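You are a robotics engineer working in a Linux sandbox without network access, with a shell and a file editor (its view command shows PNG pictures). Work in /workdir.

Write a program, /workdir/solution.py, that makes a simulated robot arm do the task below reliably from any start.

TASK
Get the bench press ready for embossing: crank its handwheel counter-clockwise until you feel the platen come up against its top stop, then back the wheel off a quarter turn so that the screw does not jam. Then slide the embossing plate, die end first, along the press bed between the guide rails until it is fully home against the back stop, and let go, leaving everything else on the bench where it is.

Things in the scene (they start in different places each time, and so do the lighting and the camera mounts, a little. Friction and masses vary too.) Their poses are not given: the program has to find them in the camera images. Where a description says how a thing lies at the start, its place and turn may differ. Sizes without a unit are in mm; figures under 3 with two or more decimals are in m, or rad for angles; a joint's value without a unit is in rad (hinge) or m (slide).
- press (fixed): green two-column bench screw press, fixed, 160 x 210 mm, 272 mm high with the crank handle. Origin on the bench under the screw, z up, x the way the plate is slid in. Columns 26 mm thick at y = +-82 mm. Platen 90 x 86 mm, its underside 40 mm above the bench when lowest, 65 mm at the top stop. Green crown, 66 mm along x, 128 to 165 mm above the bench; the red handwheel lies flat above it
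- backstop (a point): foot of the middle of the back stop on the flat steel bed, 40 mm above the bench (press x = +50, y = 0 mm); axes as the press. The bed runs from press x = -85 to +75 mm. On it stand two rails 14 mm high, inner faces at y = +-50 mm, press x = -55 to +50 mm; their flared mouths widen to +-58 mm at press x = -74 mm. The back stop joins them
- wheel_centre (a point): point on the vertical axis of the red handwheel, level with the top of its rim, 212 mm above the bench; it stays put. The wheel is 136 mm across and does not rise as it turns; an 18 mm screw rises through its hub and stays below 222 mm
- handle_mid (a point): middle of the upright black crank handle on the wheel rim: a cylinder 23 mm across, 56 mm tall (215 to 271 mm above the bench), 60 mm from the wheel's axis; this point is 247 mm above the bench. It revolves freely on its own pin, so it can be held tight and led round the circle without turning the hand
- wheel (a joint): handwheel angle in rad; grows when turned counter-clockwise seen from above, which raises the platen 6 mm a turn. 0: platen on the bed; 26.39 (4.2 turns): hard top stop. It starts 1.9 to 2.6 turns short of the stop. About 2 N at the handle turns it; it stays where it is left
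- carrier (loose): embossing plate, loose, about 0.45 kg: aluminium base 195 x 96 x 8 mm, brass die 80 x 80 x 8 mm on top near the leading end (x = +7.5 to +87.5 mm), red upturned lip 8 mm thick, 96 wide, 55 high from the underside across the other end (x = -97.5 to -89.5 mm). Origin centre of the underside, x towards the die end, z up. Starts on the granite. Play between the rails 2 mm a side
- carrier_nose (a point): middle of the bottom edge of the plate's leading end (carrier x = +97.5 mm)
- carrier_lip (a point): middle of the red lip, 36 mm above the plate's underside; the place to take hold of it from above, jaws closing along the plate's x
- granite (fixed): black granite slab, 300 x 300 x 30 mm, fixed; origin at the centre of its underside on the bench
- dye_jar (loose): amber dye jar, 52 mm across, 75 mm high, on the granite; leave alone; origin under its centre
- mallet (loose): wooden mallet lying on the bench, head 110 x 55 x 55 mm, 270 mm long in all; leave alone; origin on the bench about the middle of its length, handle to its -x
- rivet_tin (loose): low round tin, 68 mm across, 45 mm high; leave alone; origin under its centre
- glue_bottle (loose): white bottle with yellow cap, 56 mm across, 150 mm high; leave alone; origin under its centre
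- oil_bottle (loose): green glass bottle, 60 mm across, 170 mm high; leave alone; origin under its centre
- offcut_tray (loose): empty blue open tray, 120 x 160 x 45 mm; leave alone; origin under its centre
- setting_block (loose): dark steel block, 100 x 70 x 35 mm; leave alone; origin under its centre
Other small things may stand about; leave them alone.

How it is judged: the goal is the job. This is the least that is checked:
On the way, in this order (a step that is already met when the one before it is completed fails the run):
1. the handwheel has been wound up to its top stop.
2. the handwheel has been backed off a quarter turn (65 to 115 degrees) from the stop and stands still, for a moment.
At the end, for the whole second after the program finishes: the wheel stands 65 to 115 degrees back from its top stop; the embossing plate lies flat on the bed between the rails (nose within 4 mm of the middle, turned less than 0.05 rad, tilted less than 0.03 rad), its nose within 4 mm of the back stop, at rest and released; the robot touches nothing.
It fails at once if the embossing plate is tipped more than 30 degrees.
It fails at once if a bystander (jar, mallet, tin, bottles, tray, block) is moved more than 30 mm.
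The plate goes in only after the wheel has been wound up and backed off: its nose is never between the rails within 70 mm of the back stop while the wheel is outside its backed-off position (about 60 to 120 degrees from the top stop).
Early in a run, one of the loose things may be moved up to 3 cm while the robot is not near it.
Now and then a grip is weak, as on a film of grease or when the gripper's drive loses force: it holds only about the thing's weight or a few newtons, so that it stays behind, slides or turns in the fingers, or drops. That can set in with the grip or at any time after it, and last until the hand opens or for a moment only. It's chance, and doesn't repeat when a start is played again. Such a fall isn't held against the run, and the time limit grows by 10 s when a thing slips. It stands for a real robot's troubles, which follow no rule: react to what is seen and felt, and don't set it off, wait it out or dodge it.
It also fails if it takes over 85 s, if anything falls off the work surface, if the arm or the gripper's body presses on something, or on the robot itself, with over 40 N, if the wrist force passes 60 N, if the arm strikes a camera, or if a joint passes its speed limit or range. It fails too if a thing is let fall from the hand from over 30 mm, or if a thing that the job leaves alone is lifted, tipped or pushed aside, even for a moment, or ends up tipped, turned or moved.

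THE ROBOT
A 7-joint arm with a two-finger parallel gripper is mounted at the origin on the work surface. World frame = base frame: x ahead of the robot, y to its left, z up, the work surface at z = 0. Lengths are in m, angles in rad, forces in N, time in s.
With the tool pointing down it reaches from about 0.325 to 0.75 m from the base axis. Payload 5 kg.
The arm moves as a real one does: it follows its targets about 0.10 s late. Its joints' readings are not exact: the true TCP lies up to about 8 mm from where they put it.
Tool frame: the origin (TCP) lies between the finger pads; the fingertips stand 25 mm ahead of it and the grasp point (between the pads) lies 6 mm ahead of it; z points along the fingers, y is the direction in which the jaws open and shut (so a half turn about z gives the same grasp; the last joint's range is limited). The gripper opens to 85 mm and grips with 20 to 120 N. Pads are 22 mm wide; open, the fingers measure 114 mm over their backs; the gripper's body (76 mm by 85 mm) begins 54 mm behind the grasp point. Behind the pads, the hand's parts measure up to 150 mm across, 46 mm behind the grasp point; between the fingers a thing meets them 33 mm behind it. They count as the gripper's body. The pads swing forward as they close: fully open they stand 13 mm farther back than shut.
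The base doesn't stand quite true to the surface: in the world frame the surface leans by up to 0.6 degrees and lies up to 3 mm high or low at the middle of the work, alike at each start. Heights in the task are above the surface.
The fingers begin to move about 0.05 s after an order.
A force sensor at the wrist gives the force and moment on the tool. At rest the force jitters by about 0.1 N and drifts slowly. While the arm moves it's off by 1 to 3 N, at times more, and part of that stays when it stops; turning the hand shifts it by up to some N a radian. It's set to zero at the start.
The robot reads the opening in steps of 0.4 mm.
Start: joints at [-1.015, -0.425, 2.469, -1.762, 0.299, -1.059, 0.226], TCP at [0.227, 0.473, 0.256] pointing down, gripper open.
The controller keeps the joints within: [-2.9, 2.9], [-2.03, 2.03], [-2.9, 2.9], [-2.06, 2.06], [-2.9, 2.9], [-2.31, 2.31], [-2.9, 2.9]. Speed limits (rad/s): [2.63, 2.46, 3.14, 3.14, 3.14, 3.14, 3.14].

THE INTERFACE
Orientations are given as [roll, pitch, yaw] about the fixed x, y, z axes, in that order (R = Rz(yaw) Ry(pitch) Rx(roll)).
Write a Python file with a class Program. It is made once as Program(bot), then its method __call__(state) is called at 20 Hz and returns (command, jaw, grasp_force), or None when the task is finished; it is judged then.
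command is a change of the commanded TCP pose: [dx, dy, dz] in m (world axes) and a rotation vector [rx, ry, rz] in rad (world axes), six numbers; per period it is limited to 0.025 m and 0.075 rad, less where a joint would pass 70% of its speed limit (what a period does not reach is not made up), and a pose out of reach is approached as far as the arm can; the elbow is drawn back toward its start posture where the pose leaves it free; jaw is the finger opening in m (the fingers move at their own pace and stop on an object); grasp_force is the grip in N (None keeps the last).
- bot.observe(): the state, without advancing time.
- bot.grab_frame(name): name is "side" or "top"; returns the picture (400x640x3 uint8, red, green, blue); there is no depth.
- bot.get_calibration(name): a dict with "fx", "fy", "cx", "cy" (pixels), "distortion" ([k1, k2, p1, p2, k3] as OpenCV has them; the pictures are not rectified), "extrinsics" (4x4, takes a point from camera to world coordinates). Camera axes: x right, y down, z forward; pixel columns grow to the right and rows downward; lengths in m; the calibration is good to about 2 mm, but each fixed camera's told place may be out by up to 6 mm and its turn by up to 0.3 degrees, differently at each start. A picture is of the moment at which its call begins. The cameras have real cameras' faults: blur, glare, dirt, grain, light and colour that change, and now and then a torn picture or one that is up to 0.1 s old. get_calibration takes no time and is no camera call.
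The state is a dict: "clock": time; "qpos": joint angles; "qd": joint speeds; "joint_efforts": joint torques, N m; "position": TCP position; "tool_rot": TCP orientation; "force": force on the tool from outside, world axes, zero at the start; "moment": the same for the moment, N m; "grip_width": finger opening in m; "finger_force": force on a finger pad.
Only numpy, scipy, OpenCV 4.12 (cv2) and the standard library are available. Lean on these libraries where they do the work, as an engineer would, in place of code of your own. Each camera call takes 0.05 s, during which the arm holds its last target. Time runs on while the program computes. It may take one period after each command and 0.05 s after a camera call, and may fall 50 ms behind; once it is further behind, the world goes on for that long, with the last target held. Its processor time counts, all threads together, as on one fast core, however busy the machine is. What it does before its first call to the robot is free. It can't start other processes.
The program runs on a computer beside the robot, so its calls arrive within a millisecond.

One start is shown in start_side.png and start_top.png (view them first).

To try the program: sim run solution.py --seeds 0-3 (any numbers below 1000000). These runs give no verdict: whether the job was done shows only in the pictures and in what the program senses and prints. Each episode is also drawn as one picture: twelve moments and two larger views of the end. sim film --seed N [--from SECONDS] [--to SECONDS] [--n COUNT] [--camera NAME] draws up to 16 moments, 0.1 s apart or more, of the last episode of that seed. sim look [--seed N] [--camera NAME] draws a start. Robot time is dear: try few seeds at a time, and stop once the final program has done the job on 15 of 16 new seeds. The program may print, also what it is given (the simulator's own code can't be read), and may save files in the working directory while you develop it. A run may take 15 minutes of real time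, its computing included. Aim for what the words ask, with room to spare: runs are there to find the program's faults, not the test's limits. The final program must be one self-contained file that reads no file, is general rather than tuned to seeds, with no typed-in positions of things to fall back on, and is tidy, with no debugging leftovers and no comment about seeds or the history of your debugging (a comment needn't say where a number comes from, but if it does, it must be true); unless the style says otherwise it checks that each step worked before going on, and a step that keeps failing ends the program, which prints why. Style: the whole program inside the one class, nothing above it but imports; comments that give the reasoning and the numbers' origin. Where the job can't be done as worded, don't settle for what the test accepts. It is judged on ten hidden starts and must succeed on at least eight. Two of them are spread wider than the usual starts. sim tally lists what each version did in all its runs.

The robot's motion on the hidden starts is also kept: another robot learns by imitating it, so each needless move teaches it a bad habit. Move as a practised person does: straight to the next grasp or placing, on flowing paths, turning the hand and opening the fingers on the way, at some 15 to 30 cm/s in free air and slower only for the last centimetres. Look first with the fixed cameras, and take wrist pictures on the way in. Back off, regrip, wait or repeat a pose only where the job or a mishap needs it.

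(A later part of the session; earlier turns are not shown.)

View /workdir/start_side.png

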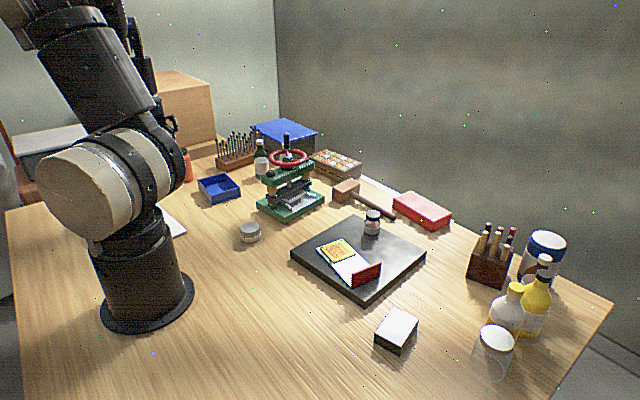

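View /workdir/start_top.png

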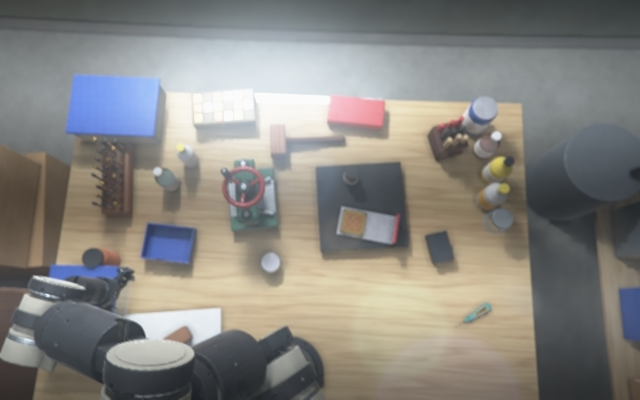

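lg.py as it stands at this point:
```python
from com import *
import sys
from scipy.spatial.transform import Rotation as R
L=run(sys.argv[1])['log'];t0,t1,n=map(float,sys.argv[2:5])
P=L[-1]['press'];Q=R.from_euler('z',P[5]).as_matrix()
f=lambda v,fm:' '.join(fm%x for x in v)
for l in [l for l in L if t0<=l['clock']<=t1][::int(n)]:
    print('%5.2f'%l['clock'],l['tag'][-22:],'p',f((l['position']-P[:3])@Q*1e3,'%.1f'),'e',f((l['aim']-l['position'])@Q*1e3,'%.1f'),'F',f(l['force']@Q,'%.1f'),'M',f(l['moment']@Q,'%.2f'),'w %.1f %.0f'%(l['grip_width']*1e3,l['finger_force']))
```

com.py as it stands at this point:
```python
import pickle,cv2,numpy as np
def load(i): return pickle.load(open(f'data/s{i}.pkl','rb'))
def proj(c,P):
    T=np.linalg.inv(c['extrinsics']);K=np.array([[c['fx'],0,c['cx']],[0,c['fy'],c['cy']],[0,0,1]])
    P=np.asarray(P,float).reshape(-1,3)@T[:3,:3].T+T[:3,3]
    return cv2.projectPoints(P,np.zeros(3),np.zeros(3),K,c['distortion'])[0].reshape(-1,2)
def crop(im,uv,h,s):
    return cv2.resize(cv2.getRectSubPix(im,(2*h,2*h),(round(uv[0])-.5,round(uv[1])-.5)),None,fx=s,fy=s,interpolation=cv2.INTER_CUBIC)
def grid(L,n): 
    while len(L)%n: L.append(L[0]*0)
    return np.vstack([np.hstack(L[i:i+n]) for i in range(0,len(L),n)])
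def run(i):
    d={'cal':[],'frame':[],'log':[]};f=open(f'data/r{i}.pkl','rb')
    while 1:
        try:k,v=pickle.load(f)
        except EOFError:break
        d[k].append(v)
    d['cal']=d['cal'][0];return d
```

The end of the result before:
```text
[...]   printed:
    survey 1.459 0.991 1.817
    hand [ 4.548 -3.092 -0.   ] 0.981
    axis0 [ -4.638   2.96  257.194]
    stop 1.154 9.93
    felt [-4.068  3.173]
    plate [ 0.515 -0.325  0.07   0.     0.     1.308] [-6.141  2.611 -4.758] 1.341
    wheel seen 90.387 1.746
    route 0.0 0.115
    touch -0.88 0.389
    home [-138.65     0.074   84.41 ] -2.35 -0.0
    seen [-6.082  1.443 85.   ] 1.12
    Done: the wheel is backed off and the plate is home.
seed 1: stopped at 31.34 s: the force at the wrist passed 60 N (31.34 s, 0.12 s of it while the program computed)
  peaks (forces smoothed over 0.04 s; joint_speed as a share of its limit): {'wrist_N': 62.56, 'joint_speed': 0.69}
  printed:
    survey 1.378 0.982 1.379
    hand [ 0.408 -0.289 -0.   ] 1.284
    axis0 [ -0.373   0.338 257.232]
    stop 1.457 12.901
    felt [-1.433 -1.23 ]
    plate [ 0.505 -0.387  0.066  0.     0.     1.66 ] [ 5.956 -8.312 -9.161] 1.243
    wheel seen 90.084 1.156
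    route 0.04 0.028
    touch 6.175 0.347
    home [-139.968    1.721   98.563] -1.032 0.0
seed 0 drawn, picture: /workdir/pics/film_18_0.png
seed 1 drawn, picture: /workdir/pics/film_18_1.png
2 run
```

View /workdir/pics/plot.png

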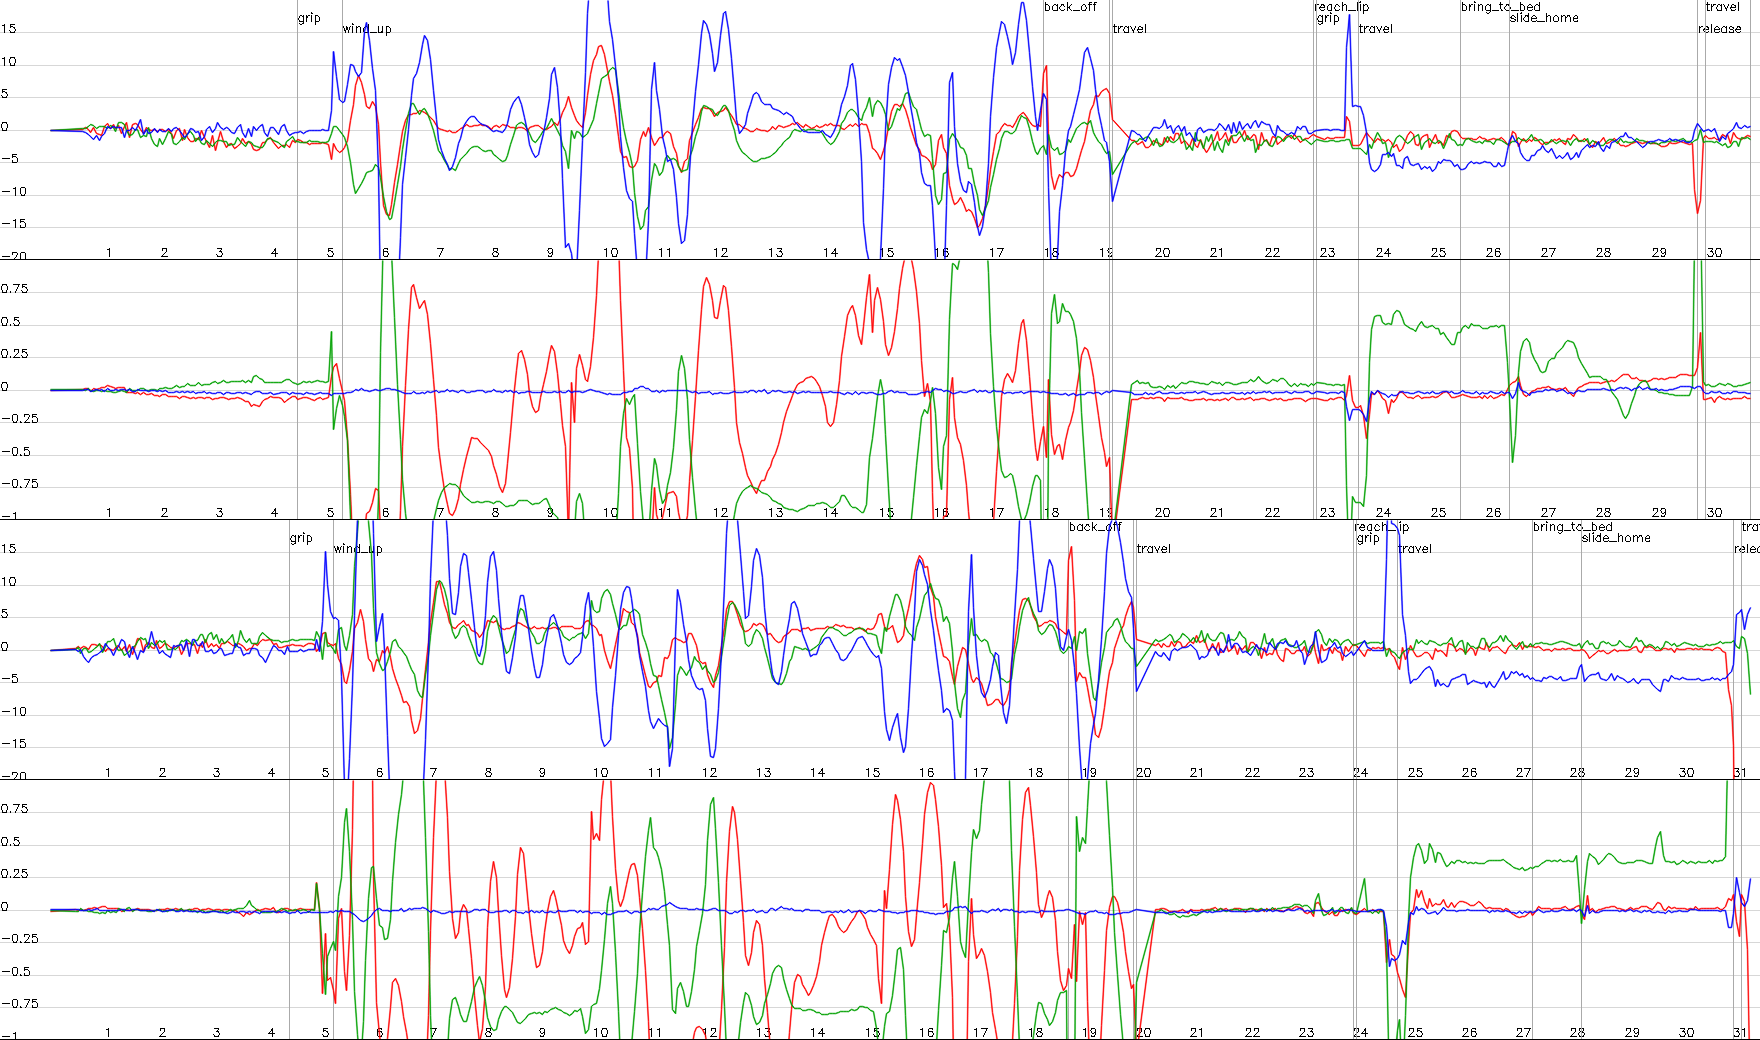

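```bash
cd /workdir; python3 lg.py 1 27.6 32 3; python3 lg.py 1 24.3 25 1;  python3 lg.py 0 4.9 7 1; python3 - <<'E'
from com import *
np.set_printoptions(precision=3,suppress=True,linewidth=200)
for s in(0,1):
  L=run(s)['log']
  for l in L[::40]+L[-12::2]: print('%.1f'%l['clock'],l['qpos'],l['tool_rot'],l['aimrot'][2:])
  l=max(L,key=lambda l:np.linalg.norm(l['force']));print(l['clock'],l['force'])
  l=max(L,key=lambda l:np.abs(l['qd']).max());print(l['clock'],l['qd'])
E
sim film --seed 1 --from 28 --to 31.4 --n 6
```

View /workdir/pics/film_18_1.png

```text
27.62 bring_to_bed p -246.1 1.2 100.9 e -18.9 -1.2 -10.5 F 0.1 0.8 -4.1 M 0.01 0.38 -0.01 w 6.7 88
27.77 bring_to_bed p -246.5 1.5 98.2 e -18.5 -1.5 -10.2 F 0.1 1.1 -4.5 M 0.01 0.38 -0.02 w 6.7 88
27.92 bring_to_bed p -246.3 1.7 95.1 e -18.7 -1.7 -9.5 F 0.1 1.2 -4.7 M 0.02 0.37 -0.00 w 6.7 88
28.07 bring_to_bed p -246.1 1.7 92.6 e -18.9 -1.7 -9.4 F -0.0 0.7 -4.4 M 0.01 0.37 0.00 w 6.7 88
28.22 slide_home p -246.1 1.7 90.6 e -18.1 -1.7 0.6 F 0.0 0.2 -2.2 M -0.03 -0.11 -0.00 w 6.7 88
28.37 slide_home p -246.9 2.1 97.7 e -12.3 -2.1 -6.5 F -1.2 0.8 -3.9 M -0.01 0.43 -0.02 w 6.7 88
28.52 slide_home p -240.6 0.9 100.4 e -12.7 -0.9 -9.3 F -0.1 0.3 -3.5 M 0.00 0.35 -0.02 w 6.7 88
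28.67 slide_home p -233.7 1.7 98.5 e -8.3 -1.7 -7.4 F -0.5 1.0 -4.6 M 0.02 0.42 -0.00 w 6.7 88
28.82 slide_home p -223.2 2.3 97.6 e -6.8 -2.3 -6.4 F 0.1 0.7 -4.7 M 0.03 0.40 -0.01 w 6.7 88
28.97 slide_home p -209.6 1.5 98.4 e -8.4 -1.5 -7.2 F -0.1 1.0 -4.4 M 0.00 0.36 -0.00 w 6.7 88
29.12 slide_home p -197.7 1.3 98.8 e -8.3 -1.3 -7.7 F 0.1 0.4 -4.8 M 0.02 0.36 0.00 w 6.7 88
29.27 slide_home p -186.4 1.6 98.6 e -7.6 -1.6 -7.4 F -0.2 1.2 -5.1 M 0.01 0.38 -0.01 w 6.7 88
29.42 slide_home p -174.5 1.7 98.4 e -8.5 -1.7 -7.2 F 0.5 0.6 -4.5 M 0.03 0.37 -0.01 w 6.7 88
29.57 slide_home p -163.2 1.6 98.5 e -12.4 -1.6 -7.3 F -0.0 0.2 -5.8 M 0.03 0.49 -0.02 w 6.7 88
29.72 slide_home p -155.9 1.6 98.5 e -15.3 -1.6 -7.3 F 0.2 0.5 -4.5 M 0.00 0.42 -0.02 w 6.7 88
29.87 slide_home p -152.2 1.6 98.5 e -16.0 -1.6 -7.3 F 0.2 0.6 -4.0 M 0.01 0.37 -0.02 w 6.7 87
30.02 slide_home p -149.7 1.7 98.5 e -16.5 -1.7 -7.3 F 0.1 0.7 -4.5 M 0.01 0.35 -0.01 w 6.7 87
30.17 slide_home p -147.5 1.6 98.5 e -17.2 -1.6 -7.3 F 0.2 1.0 -4.5 M 0.00 0.36 -0.01 w 7.1 80
30.32 slide_home p -145.4 1.6 98.5 e -17.8 -1.6 -7.3 F 0.2 0.8 -4.6 M 0.03 0.36 0.00 w 7.1 77
30.47 slide_home p -143.5 1.6 98.5 e -18.2 -1.6 -7.3 F 0.1 0.5 -4.6 M 0.01 0.37 -0.01 w 7.1 77
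30.62 slide_home p -142.4 1.6 98.5 e -17.8 -1.6 -7.3 F -0.0 0.8 -4.2 M 0.01 0.36 -0.01 w 7.1 77
30.77 slide_home p -141.2 1.6 98.5 e -17.5 -1.6 -7.3 F 0.3 1.3 -4.6 M 0.00 0.38 -0.01 w 7.1 77
30.92 slide_home p -140.0 1.7 98.5 e -17.2 -1.7 -7.3 F -6.1 1.2 -3.8 M 0.09 1.48 -0.13 w 7.1 77
31.07 release p -138.9 2.0 98.9 e -1.0 -2.1 -7.7 F -56.1 0.5 5.4 M -0.09 10.65 0.25 w 7.1 76
31.22 reach/travel p -128.5 2.2 99.4 e 0.0 0.0 0.0 F -32.1 1.7 3.1 M 0.07 6.30 0.03 w 28.0 17
24.32 grip p -556.4 174.4 75.2 e -18.9 -0.9 -8.4 F -0.1 1.1 0.2 M -0.01 -0.01 -0.00 w 26.2 0
24.37 grip p -556.2 174.3 75.2 e -19.1 -0.8 -8.4 F 0.4 1.1 -0.2 M 0.00 -0.02 -0.01 w 23.2 0
24.42 grip p -556.2 174.2 75.2 e -19.1 -0.8 -8.4 F 0.2 1.2 -0.0 M -0.01 -0.00 -0.01 w 20.2 0
24.47 grip p -556.2 174.3 75.2 e -19.1 -0.8 -8.4 F 0.4 1.2 -0.0 M -0.01 -0.02 0.00 w 17.2 0
24.52 grip p -556.2 174.3 75.1 e -19.1 -0.8 -8.3 F 0.2 1.0 -0.1 M -0.01 0.00 0.00 w 14.2 0
24.57 grip p -556.2 174.4 75.0 e -19.2 -0.9 -8.2 F 0.3 1.3 -0.1 M -0.01 -0.01 -0.00 w 11.2 0
24.62 grip p -556.1 174.4 74.9 e -19.2 -1.0 -8.0 F 0.1 -1.0 13.9 M -0.41 -0.29 -0.13 w 8.2 11
24.67 grip p -556.2 174.4 75.0 e -19.1 -0.9 -7.9 F 0.2 0.2 35.7 M -0.23 -1.39 -0.44 w 7.1 89
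24.72 grip p -556.2 174.3 75.1 e -19.1 -0.9 -7.9 F -0.6 -0.3 19.4 M -0.34 -1.21 -0.37 w 7.1 88
24.77 grip p -556.2 174.3 75.1 e -19.1 -0.9 -7.8 F -1.1 -0.3 19.4 M -0.36 -1.18 -0.39 w 7.1 88
24.82 bring_to_bed/travel p -556.2 174.3 75.1 e -19.1 -0.9 -6.1 F -2.4 -1.0 18.7 M -0.48 -0.93 -0.37 w 7.1 88
24.87 bring_to_bed/travel p -556.2 174.4 75.1 e -19.1 -0.9 -4.0 F -2.9 -1.3 17.6 M -0.53 -0.84 -0.35 w 7.1 88
24.92 bring_to_bed/travel p -556.1 175.0 75.1 e -19.0 -1.6 0.4 F 0.4 -0.4 5.5 M -0.61 -1.32 -0.24 w 6.7 88
24.97 bring_to_bed/travel p -555.8 175.6 75.5 e -19.0 -2.3 6.1 F -1.4 -0.1 2.2 M -0.67 -0.81 -0.26 w 6.7 88
 4.94 take_handle/grip p 55.9 -21.6 257.6 e -0.2 0.1 -0.6 F -1.9 -1.9 0.1 M -0.07 0.06 -0.02 w 32.2 0
 4.99 take_handle/grip p 55.9 -21.5 257.6 e -0.3 0.1 -0.6 F -2.0 -1.9 -0.0 M -0.07 0.06 -0.02 w 29.2 0
 5.04 take_handle/grip p 56.0 -21.5 257.6 e -0.3 0.1 -0.5 F -2.2 -1.7 -0.1 M -0.06 0.06 -0.03 w 26.2 0
 5.09 take_handle/grip p 55.9 -21.4 257.5 e -0.3 0.0 -0.4 F -4.5 -0.6 2.9 M 0.11 0.45 -0.04 w 23.2 3
 5.14 take_handle/grip p 55.9 -21.5 257.5 e -0.3 0.1 -0.4 F -2.1 0.6 12.1 M 0.18 -0.30 -0.03 w 22.4 29
 5.19 take_handle/grip p 55.9 -21.5 257.5 e -0.3 0.1 -0.4 F -3.0 0.6 8.3 M 0.20 -0.14 -0.03 w 22.4 29
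 5.24 take_handle/grip p 55.9 -21.5 257.6 e -0.4 0.1 -0.4 F -3.5 -0.1 4.7 M 0.09 -0.04 -0.03 w 22.4 28
 5.29 wind_up p 55.9 -21.5 257.6 e -0.2 0.7 -0.4 F -3.1 -0.6 4.3 M -0.01 -0.12 -0.03 w 22.4 28
 5.34 wind_up p 55.9 -21.5 257.6 e 0.2 1.8 -0.3 F -2.6 -1.1 4.4 M -0.08 -0.20 -0.03 w 22.4 28
 5.39 wind_up p 55.9 -21.4 257.6 e 0.8 3.5 -0.2 F -1.5 -2.6 6.9 M -0.38 -0.39 -0.02 w 22.4 28
 5.44 wind_up p 55.8 -21.4 257.5 e 1.7 5.7 -0.1 F 1.5 -5.0 10.1 M -0.80 -0.98 -0.02 w 22.4 29
 5.49 wind_up p 55.8 -21.0 257.5 e 2.5 8.2 0.0 F 3.9 -8.4 9.9 M -1.34 -1.46 -0.01 w 22.4 29
 5.54 wind_up p 56.2 -19.9 257.6 e 3.0 10.6 0.1 F 6.8 -9.7 9.0 M -1.55 -1.92 0.01 w 22.4 29
 5.59 wind_up p 56.9 -17.8 257.5 e 3.1 12.6 0.2 F 8.4 -8.9 8.2 M -1.52 -2.17 -0.00 w 22.4 29
 5.64 wind_up p 57.8 -14.8 257.5 e 2.7 14.4 0.4 F 7.3 -8.3 8.8 M -1.39 -2.02 0.01 w 22.4 29
 5.69 wind_up p 58.7 -10.9 257.4 e 1.7 15.9 0.7 F 5.4 -7.3 15.1 M -1.11 -1.62 -0.00 w 22.4 29
 5.74 wind_up p 59.4 -6.4 257.3 e 0.3 17.4 1.0 F 3.6 -6.5 16.5 M -0.95 -1.41 -0.00 w 22.4 29
 5.79 wind_up p 59.8 -1.4 257.2 e -1.5 18.9 1.3 F 3.4 -6.4 13.8 M -0.93 -1.45 -0.01 w 22.4 29
 5.84 wind_up p 59.7 4.1 257.2 e -3.4 19.3 1.5 F 4.4 -6.2 9.5 M -0.87 -1.61 -0.01 w 22.4 29
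 5.89 wind_up p 59.0 10.3 257.1 e -5.1 18.5 1.7 F 3.6 -5.2 6.1 M -0.76 -1.56 0.00 w 22.4 29
 5.94 wind_up p 57.6 17.0 257.2 e -6.5 16.6 1.7 F 0.8 -5.8 -6.4 M -0.77 -0.82 -0.00 w 22.4 28
 5.99 wind_up p 55.3 23.8 257.3 e -7.4 14.0 1.4 F -5.1 -7.3 -25.3 M -1.07 0.29 -0.00 w 22.4 26
 6.04 wind_up p 52.4 30.0 257.4 e -7.9 11.4 0.9 F -11.6 -10.3 -42.2 M -1.66 1.25 0.00 w 22.4 26
 6.09 wind_up p 49.3 35.1 257.4 e -8.0 9.1 0.3 F -13.0 -12.5 -50.8 M -2.13 1.51 0.01 w 22.4 27
 6.14 wind_up p 46.1 39.3 257.3 e -8.1 7.3 -0.2 F -13.2 -13.7 -54.8 M -2.49 1.47 0.01 w 22.4 27
 6.19 wind_up p 43.0 42.6 257.2 e -8.0 6.0 -0.6 F -11.4 -13.7 -49.4 M -2.37 1.08 0.01 w 22.4 27
 6.24 wind_up p 40.0 45.3 257.0 e -7.8 4.9 -0.9 F -8.0 -11.1 -39.3 M -1.99 0.56 0.00 w 22.4 28
 6.29 wind_up p 37.3 47.5 256.8 e -7.6 4.0 -1.0 F -5.3 -8.3 -27.4 M -1.48 0.05 -0.00 w 22.4 29
 6.34 wind_up p 34.8 49.2 256.6 e -7.1 3.4 -1.0 F -2.2 -5.6 -16.5 M -0.93 -0.38 -0.01 w 22.4 30
 6.39 wind_up p 32.5 50.7 256.5 e -6.6 2.8 -1.0 F -0.2 -3.0 -8.4 M -0.43 -0.69 -0.02 w 22.4 30
 6.44 wind_up p 30.3 51.9 256.4 e -5.8 2.2 -1.0 F 1.4 -0.1 -4.3 M 0.04 -0.95 -0.03 w 22.4 31
 6.49 wind_up p 28.4 53.0 256.3 e -4.8 1.7 -0.9 F 2.4 2.5 0.1 M 0.47 -1.12 -0.02 w 22.4 31
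 6.54 wind_up p 26.7 53.8 256.2 e -3.8 1.4 -0.8 F 2.4 4.1 5.3 M 0.79 -1.22 -0.03 w 22.4 31
 6.59 wind_up p 25.4 54.4 256.2 e -3.1 1.1 -0.7 F 2.6 4.0 7.9 M 0.81 -1.19 -0.01 w 22.4 32
 6.64 wind_up p 24.5 54.8 256.2 e -2.8 1.1 -0.6 F 2.5 3.1 8.7 M 0.71 -1.18 -0.03 w 22.4 32
 6.69 wind_up p 23.8 55.2 256.1 e -2.8 1.1 -0.5 F 3.0 2.4 10.3 M 0.63 -1.20 -0.03 w 22.4 32
 6.74 wind_up p 23.1 55.5 256.1 e -2.7 1.2 -0.3 F 2.9 3.1 13.2 M 0.67 -1.22 -0.02 w 22.4 32
 6.79 wind_up p 22.4 55.7 256.1 e -2.7 1.3 -0.1 F 2.7 3.2 14.6 M 0.69 -1.22 -0.02 w 22.4 32
 6.84 wind_up p 21.7 56.0 256.1 e -2.7 1.4 -0.0 F 2.5 2.5 13.7 M 0.58 -1.19 -0.01 w 22.4 32
 6.89 wind_up p 20.9 56.4 256.1 e -2.6 1.3 0.0 F 1.9 1.3 10.8 M 0.36 -1.11 -0.02 w 22.4 32
 6.94 wind_up p 20.1 56.7 256.1 e -2.5 1.3 0.1 F 1.5 -0.2 6.1 M 0.08 -1.01 -0.01 w 22.4 32
 6.99 wind_up p 19.3 57.0 256.2 e -2.4 1.2 0.0 F 0.7 -1.9 1.6 M -0.20 -0.91 -0.00 w 22.4 31
0.0 [-1.015 -0.425  2.47  -1.763  0.299 -1.059  0.226] [3.141 0.001 1.123] [1.123]
2.5 [-1.452 -0.503  2.206 -1.513  0.406 -1.334  0.853] [ 3.138 -0.003 -0.136] [-0.251]
4.6 [-2.059 -0.76   2.499 -1.259  0.448 -1.264  1.035] [ 3.142 -0.001 -0.595] [-0.597]
6.6 [-1.874 -0.527  2.493 -1.625  0.349 -1.106  1.123] [-3.139  0.001 -0.597] [-0.597]
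8.6 [-1.868 -0.466  2.486 -1.708  0.317 -1.075  1.114] [ 3.142 -0.    -0.597] [-0.597]
10.6 [-2.208 -0.754  2.59  -1.211  0.379 -1.279  1.001] [ 3.137 -0.004 -0.604] [-0.597]
12.6 [-1.88  -0.497  2.518 -1.653  0.318 -1.094  1.147] [-3.141 -0.001 -0.599] [-0.597]
14.6 [-1.883 -0.451  2.497 -1.723  0.302 -1.069  1.11 ] [ 3.141 -0.001 -0.595] [-0.597]
16.6 [-2.041 -0.69   2.579 -1.329  0.367 -1.228  1.117] [ 3.138 -0.001 -0.598] [-0.597]
18.6 [-1.947 -0.598  2.553 -1.491  0.347 -1.157  1.141] [-3.141 -0.002 -0.595] [-0.597]
20.9 [-2.273 -0.446  2.555 -1.479  0.253 -1.29   0.729] [-3.138 -0.    -0.471] [-0.44]
22.9 [-2.894 -1.022  2.447 -1.527  0.779 -0.889 -0.458] [ 3.141  0.003 -0.263] [-0.263]
25.0 [-2.529 -0.861  2.376 -1.772  0.782 -0.843 -0.308] [-3.141  0.001 -0.224] [-0.221]
27.0 [-2.388 -0.84   2.487 -1.848  0.757 -0.722 -0.117] [ 3.141  0.    -0.22 ] [-0.22]
29.0 [-2.237 -0.835  2.537 -1.798  0.685 -0.729  0.143] [-3.141 -0.    -0.22 ] [-0.22]
30.2 [-2.241 -0.801  2.575 -1.796  0.615 -0.731  0.22 ] [ 3.139  0.002 -0.221] [-0.22]
30.3 [-2.23  -0.777  2.555 -1.796  0.596 -0.758  0.231] [ 3.137  0.002 -0.222] [-0.22]
30.4 [-2.217 -0.741  2.531 -1.796  0.576 -0.788  0.24 ] [-3.142 -0.001 -0.221] [-0.22]
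30.5 [-2.208 -0.708  2.515 -1.795  0.558 -0.813  0.248] [-3.134 -0.005 -0.219] [-0.22]
30.6 [-2.206 -0.688  2.505 -1.795  0.543 -0.83   0.253] [-3.133 -0.005 -0.219] [-0.22]
30.7 [-2.206 -0.68   2.5   -1.794  0.533 -0.841  0.257] [-3.137 -0.003 -0.22 ] [-0.22]
6.1417 [ 10.504 -15.857 -54.791]
22.0917 [-0.093 -0.699 -0.481  0.001  0.762  0.33  -0.845]
0.0 [-1.015 -0.425  2.47  -1.763  0.299 -1.059  0.226] [3.141 0.001 1.123] [1.123]
2.4 [-1.442 -0.482  2.195 -1.542  0.394 -1.324  0.839] [ 3.138 -0.002 -0.13 ] [-0.246]
4.5 [-2.105 -0.763  2.499 -1.255  0.448 -1.265  1.014] [ 3.14  -0.    -0.616] [-0.617]
6.5 [-1.939 -0.709  2.552 -1.314  0.392 -1.239  1.213] [ 3.136  0.001 -0.616] [-0.617]
8.5 [-1.801 -0.481  2.497 -1.686  0.321 -1.082  1.214] [-3.141 -0.    -0.616] [-0.617]
10.5 [-2.006 -0.552  2.538 -1.569  0.336 -1.123  1.074] [-3.139 -0.001 -0.618] [-0.617]
12.5 [-1.814 -0.525  2.534 -1.61   0.327 -1.107  1.253] [-3.138  0.001 -0.617] [-0.617]
14.5 [-1.818 -0.469  2.508 -1.697  0.308 -1.077  1.211] [-3.142 -0.    -0.617] [-0.617]
16.5 [-2.141 -0.749  2.596 -1.22   0.374 -1.274  1.088] [ 3.137 -0.002 -0.622] [-0.617]
18.5 [-1.806 -0.489  2.522 -1.664  0.315 -1.087  1.242] [-3.139  0.001 -0.617] [-0.617]
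20.8 [-1.956 -0.657  2.569 -1.253  0.346 -1.331  1.234] [ 3.139 -0.001 -0.607] [-0.6]
22.8 [-2.837 -0.527  2.626 -1.476  0.274 -1.205 -0.281] [-3.138 -0.005  0.031] [0.063]
24.9 [-2.899 -1.373  1.943 -1.432  1.306 -1.23  -1.19 ] [3.131 0.    0.083] [0.09]
26.9 [-2.358 -1.103  2.132 -1.55   1.012 -1.083 -0.678] [3.132 0.003 0.191] [0.198]
28.9 [-2.316 -0.965  2.441 -1.547  0.722 -0.908 -0.313] [3.13  0.003 0.192] [0.198]
30.9 [-2.219 -0.876  2.574 -1.602  0.574 -0.841 -0.066] [3.132 0.002 0.192] [0.198]
30.8 [-2.219 -0.879  2.569 -1.601  0.58  -0.843 -0.073] [3.131 0.002 0.192] [0.198]
30.9 [-2.219 -0.876  2.574 -1.602  0.574 -0.841 -0.066] [3.132 0.002 0.192] [0.198]
31.0 [-2.22  -0.874  2.579 -1.603  0.568 -0.839 -0.06 ] [3.13  0.002 0.191] [0.198]
31.1 [-2.216 -0.871  2.58  -1.606  0.56  -0.837 -0.043] [3.127 0.002 0.184] [0.198]
31.2 [-2.198 -0.87   2.579 -1.61   0.553 -0.836 -0.027] [3.12  0.002 0.187] [0.198]
31.3 [-2.193 -0.868  2.584 -1.611  0.55  -0.835 -0.019] [3.122 0.003 0.189] [0.198]
31.3167 [ 18.962 -59.576   6.503]
23.1667 [-0.013 -1.595 -1.8    0.326  2.133 -0.649 -1.609]
picture: /workdir/pics/part_1_1.png
```

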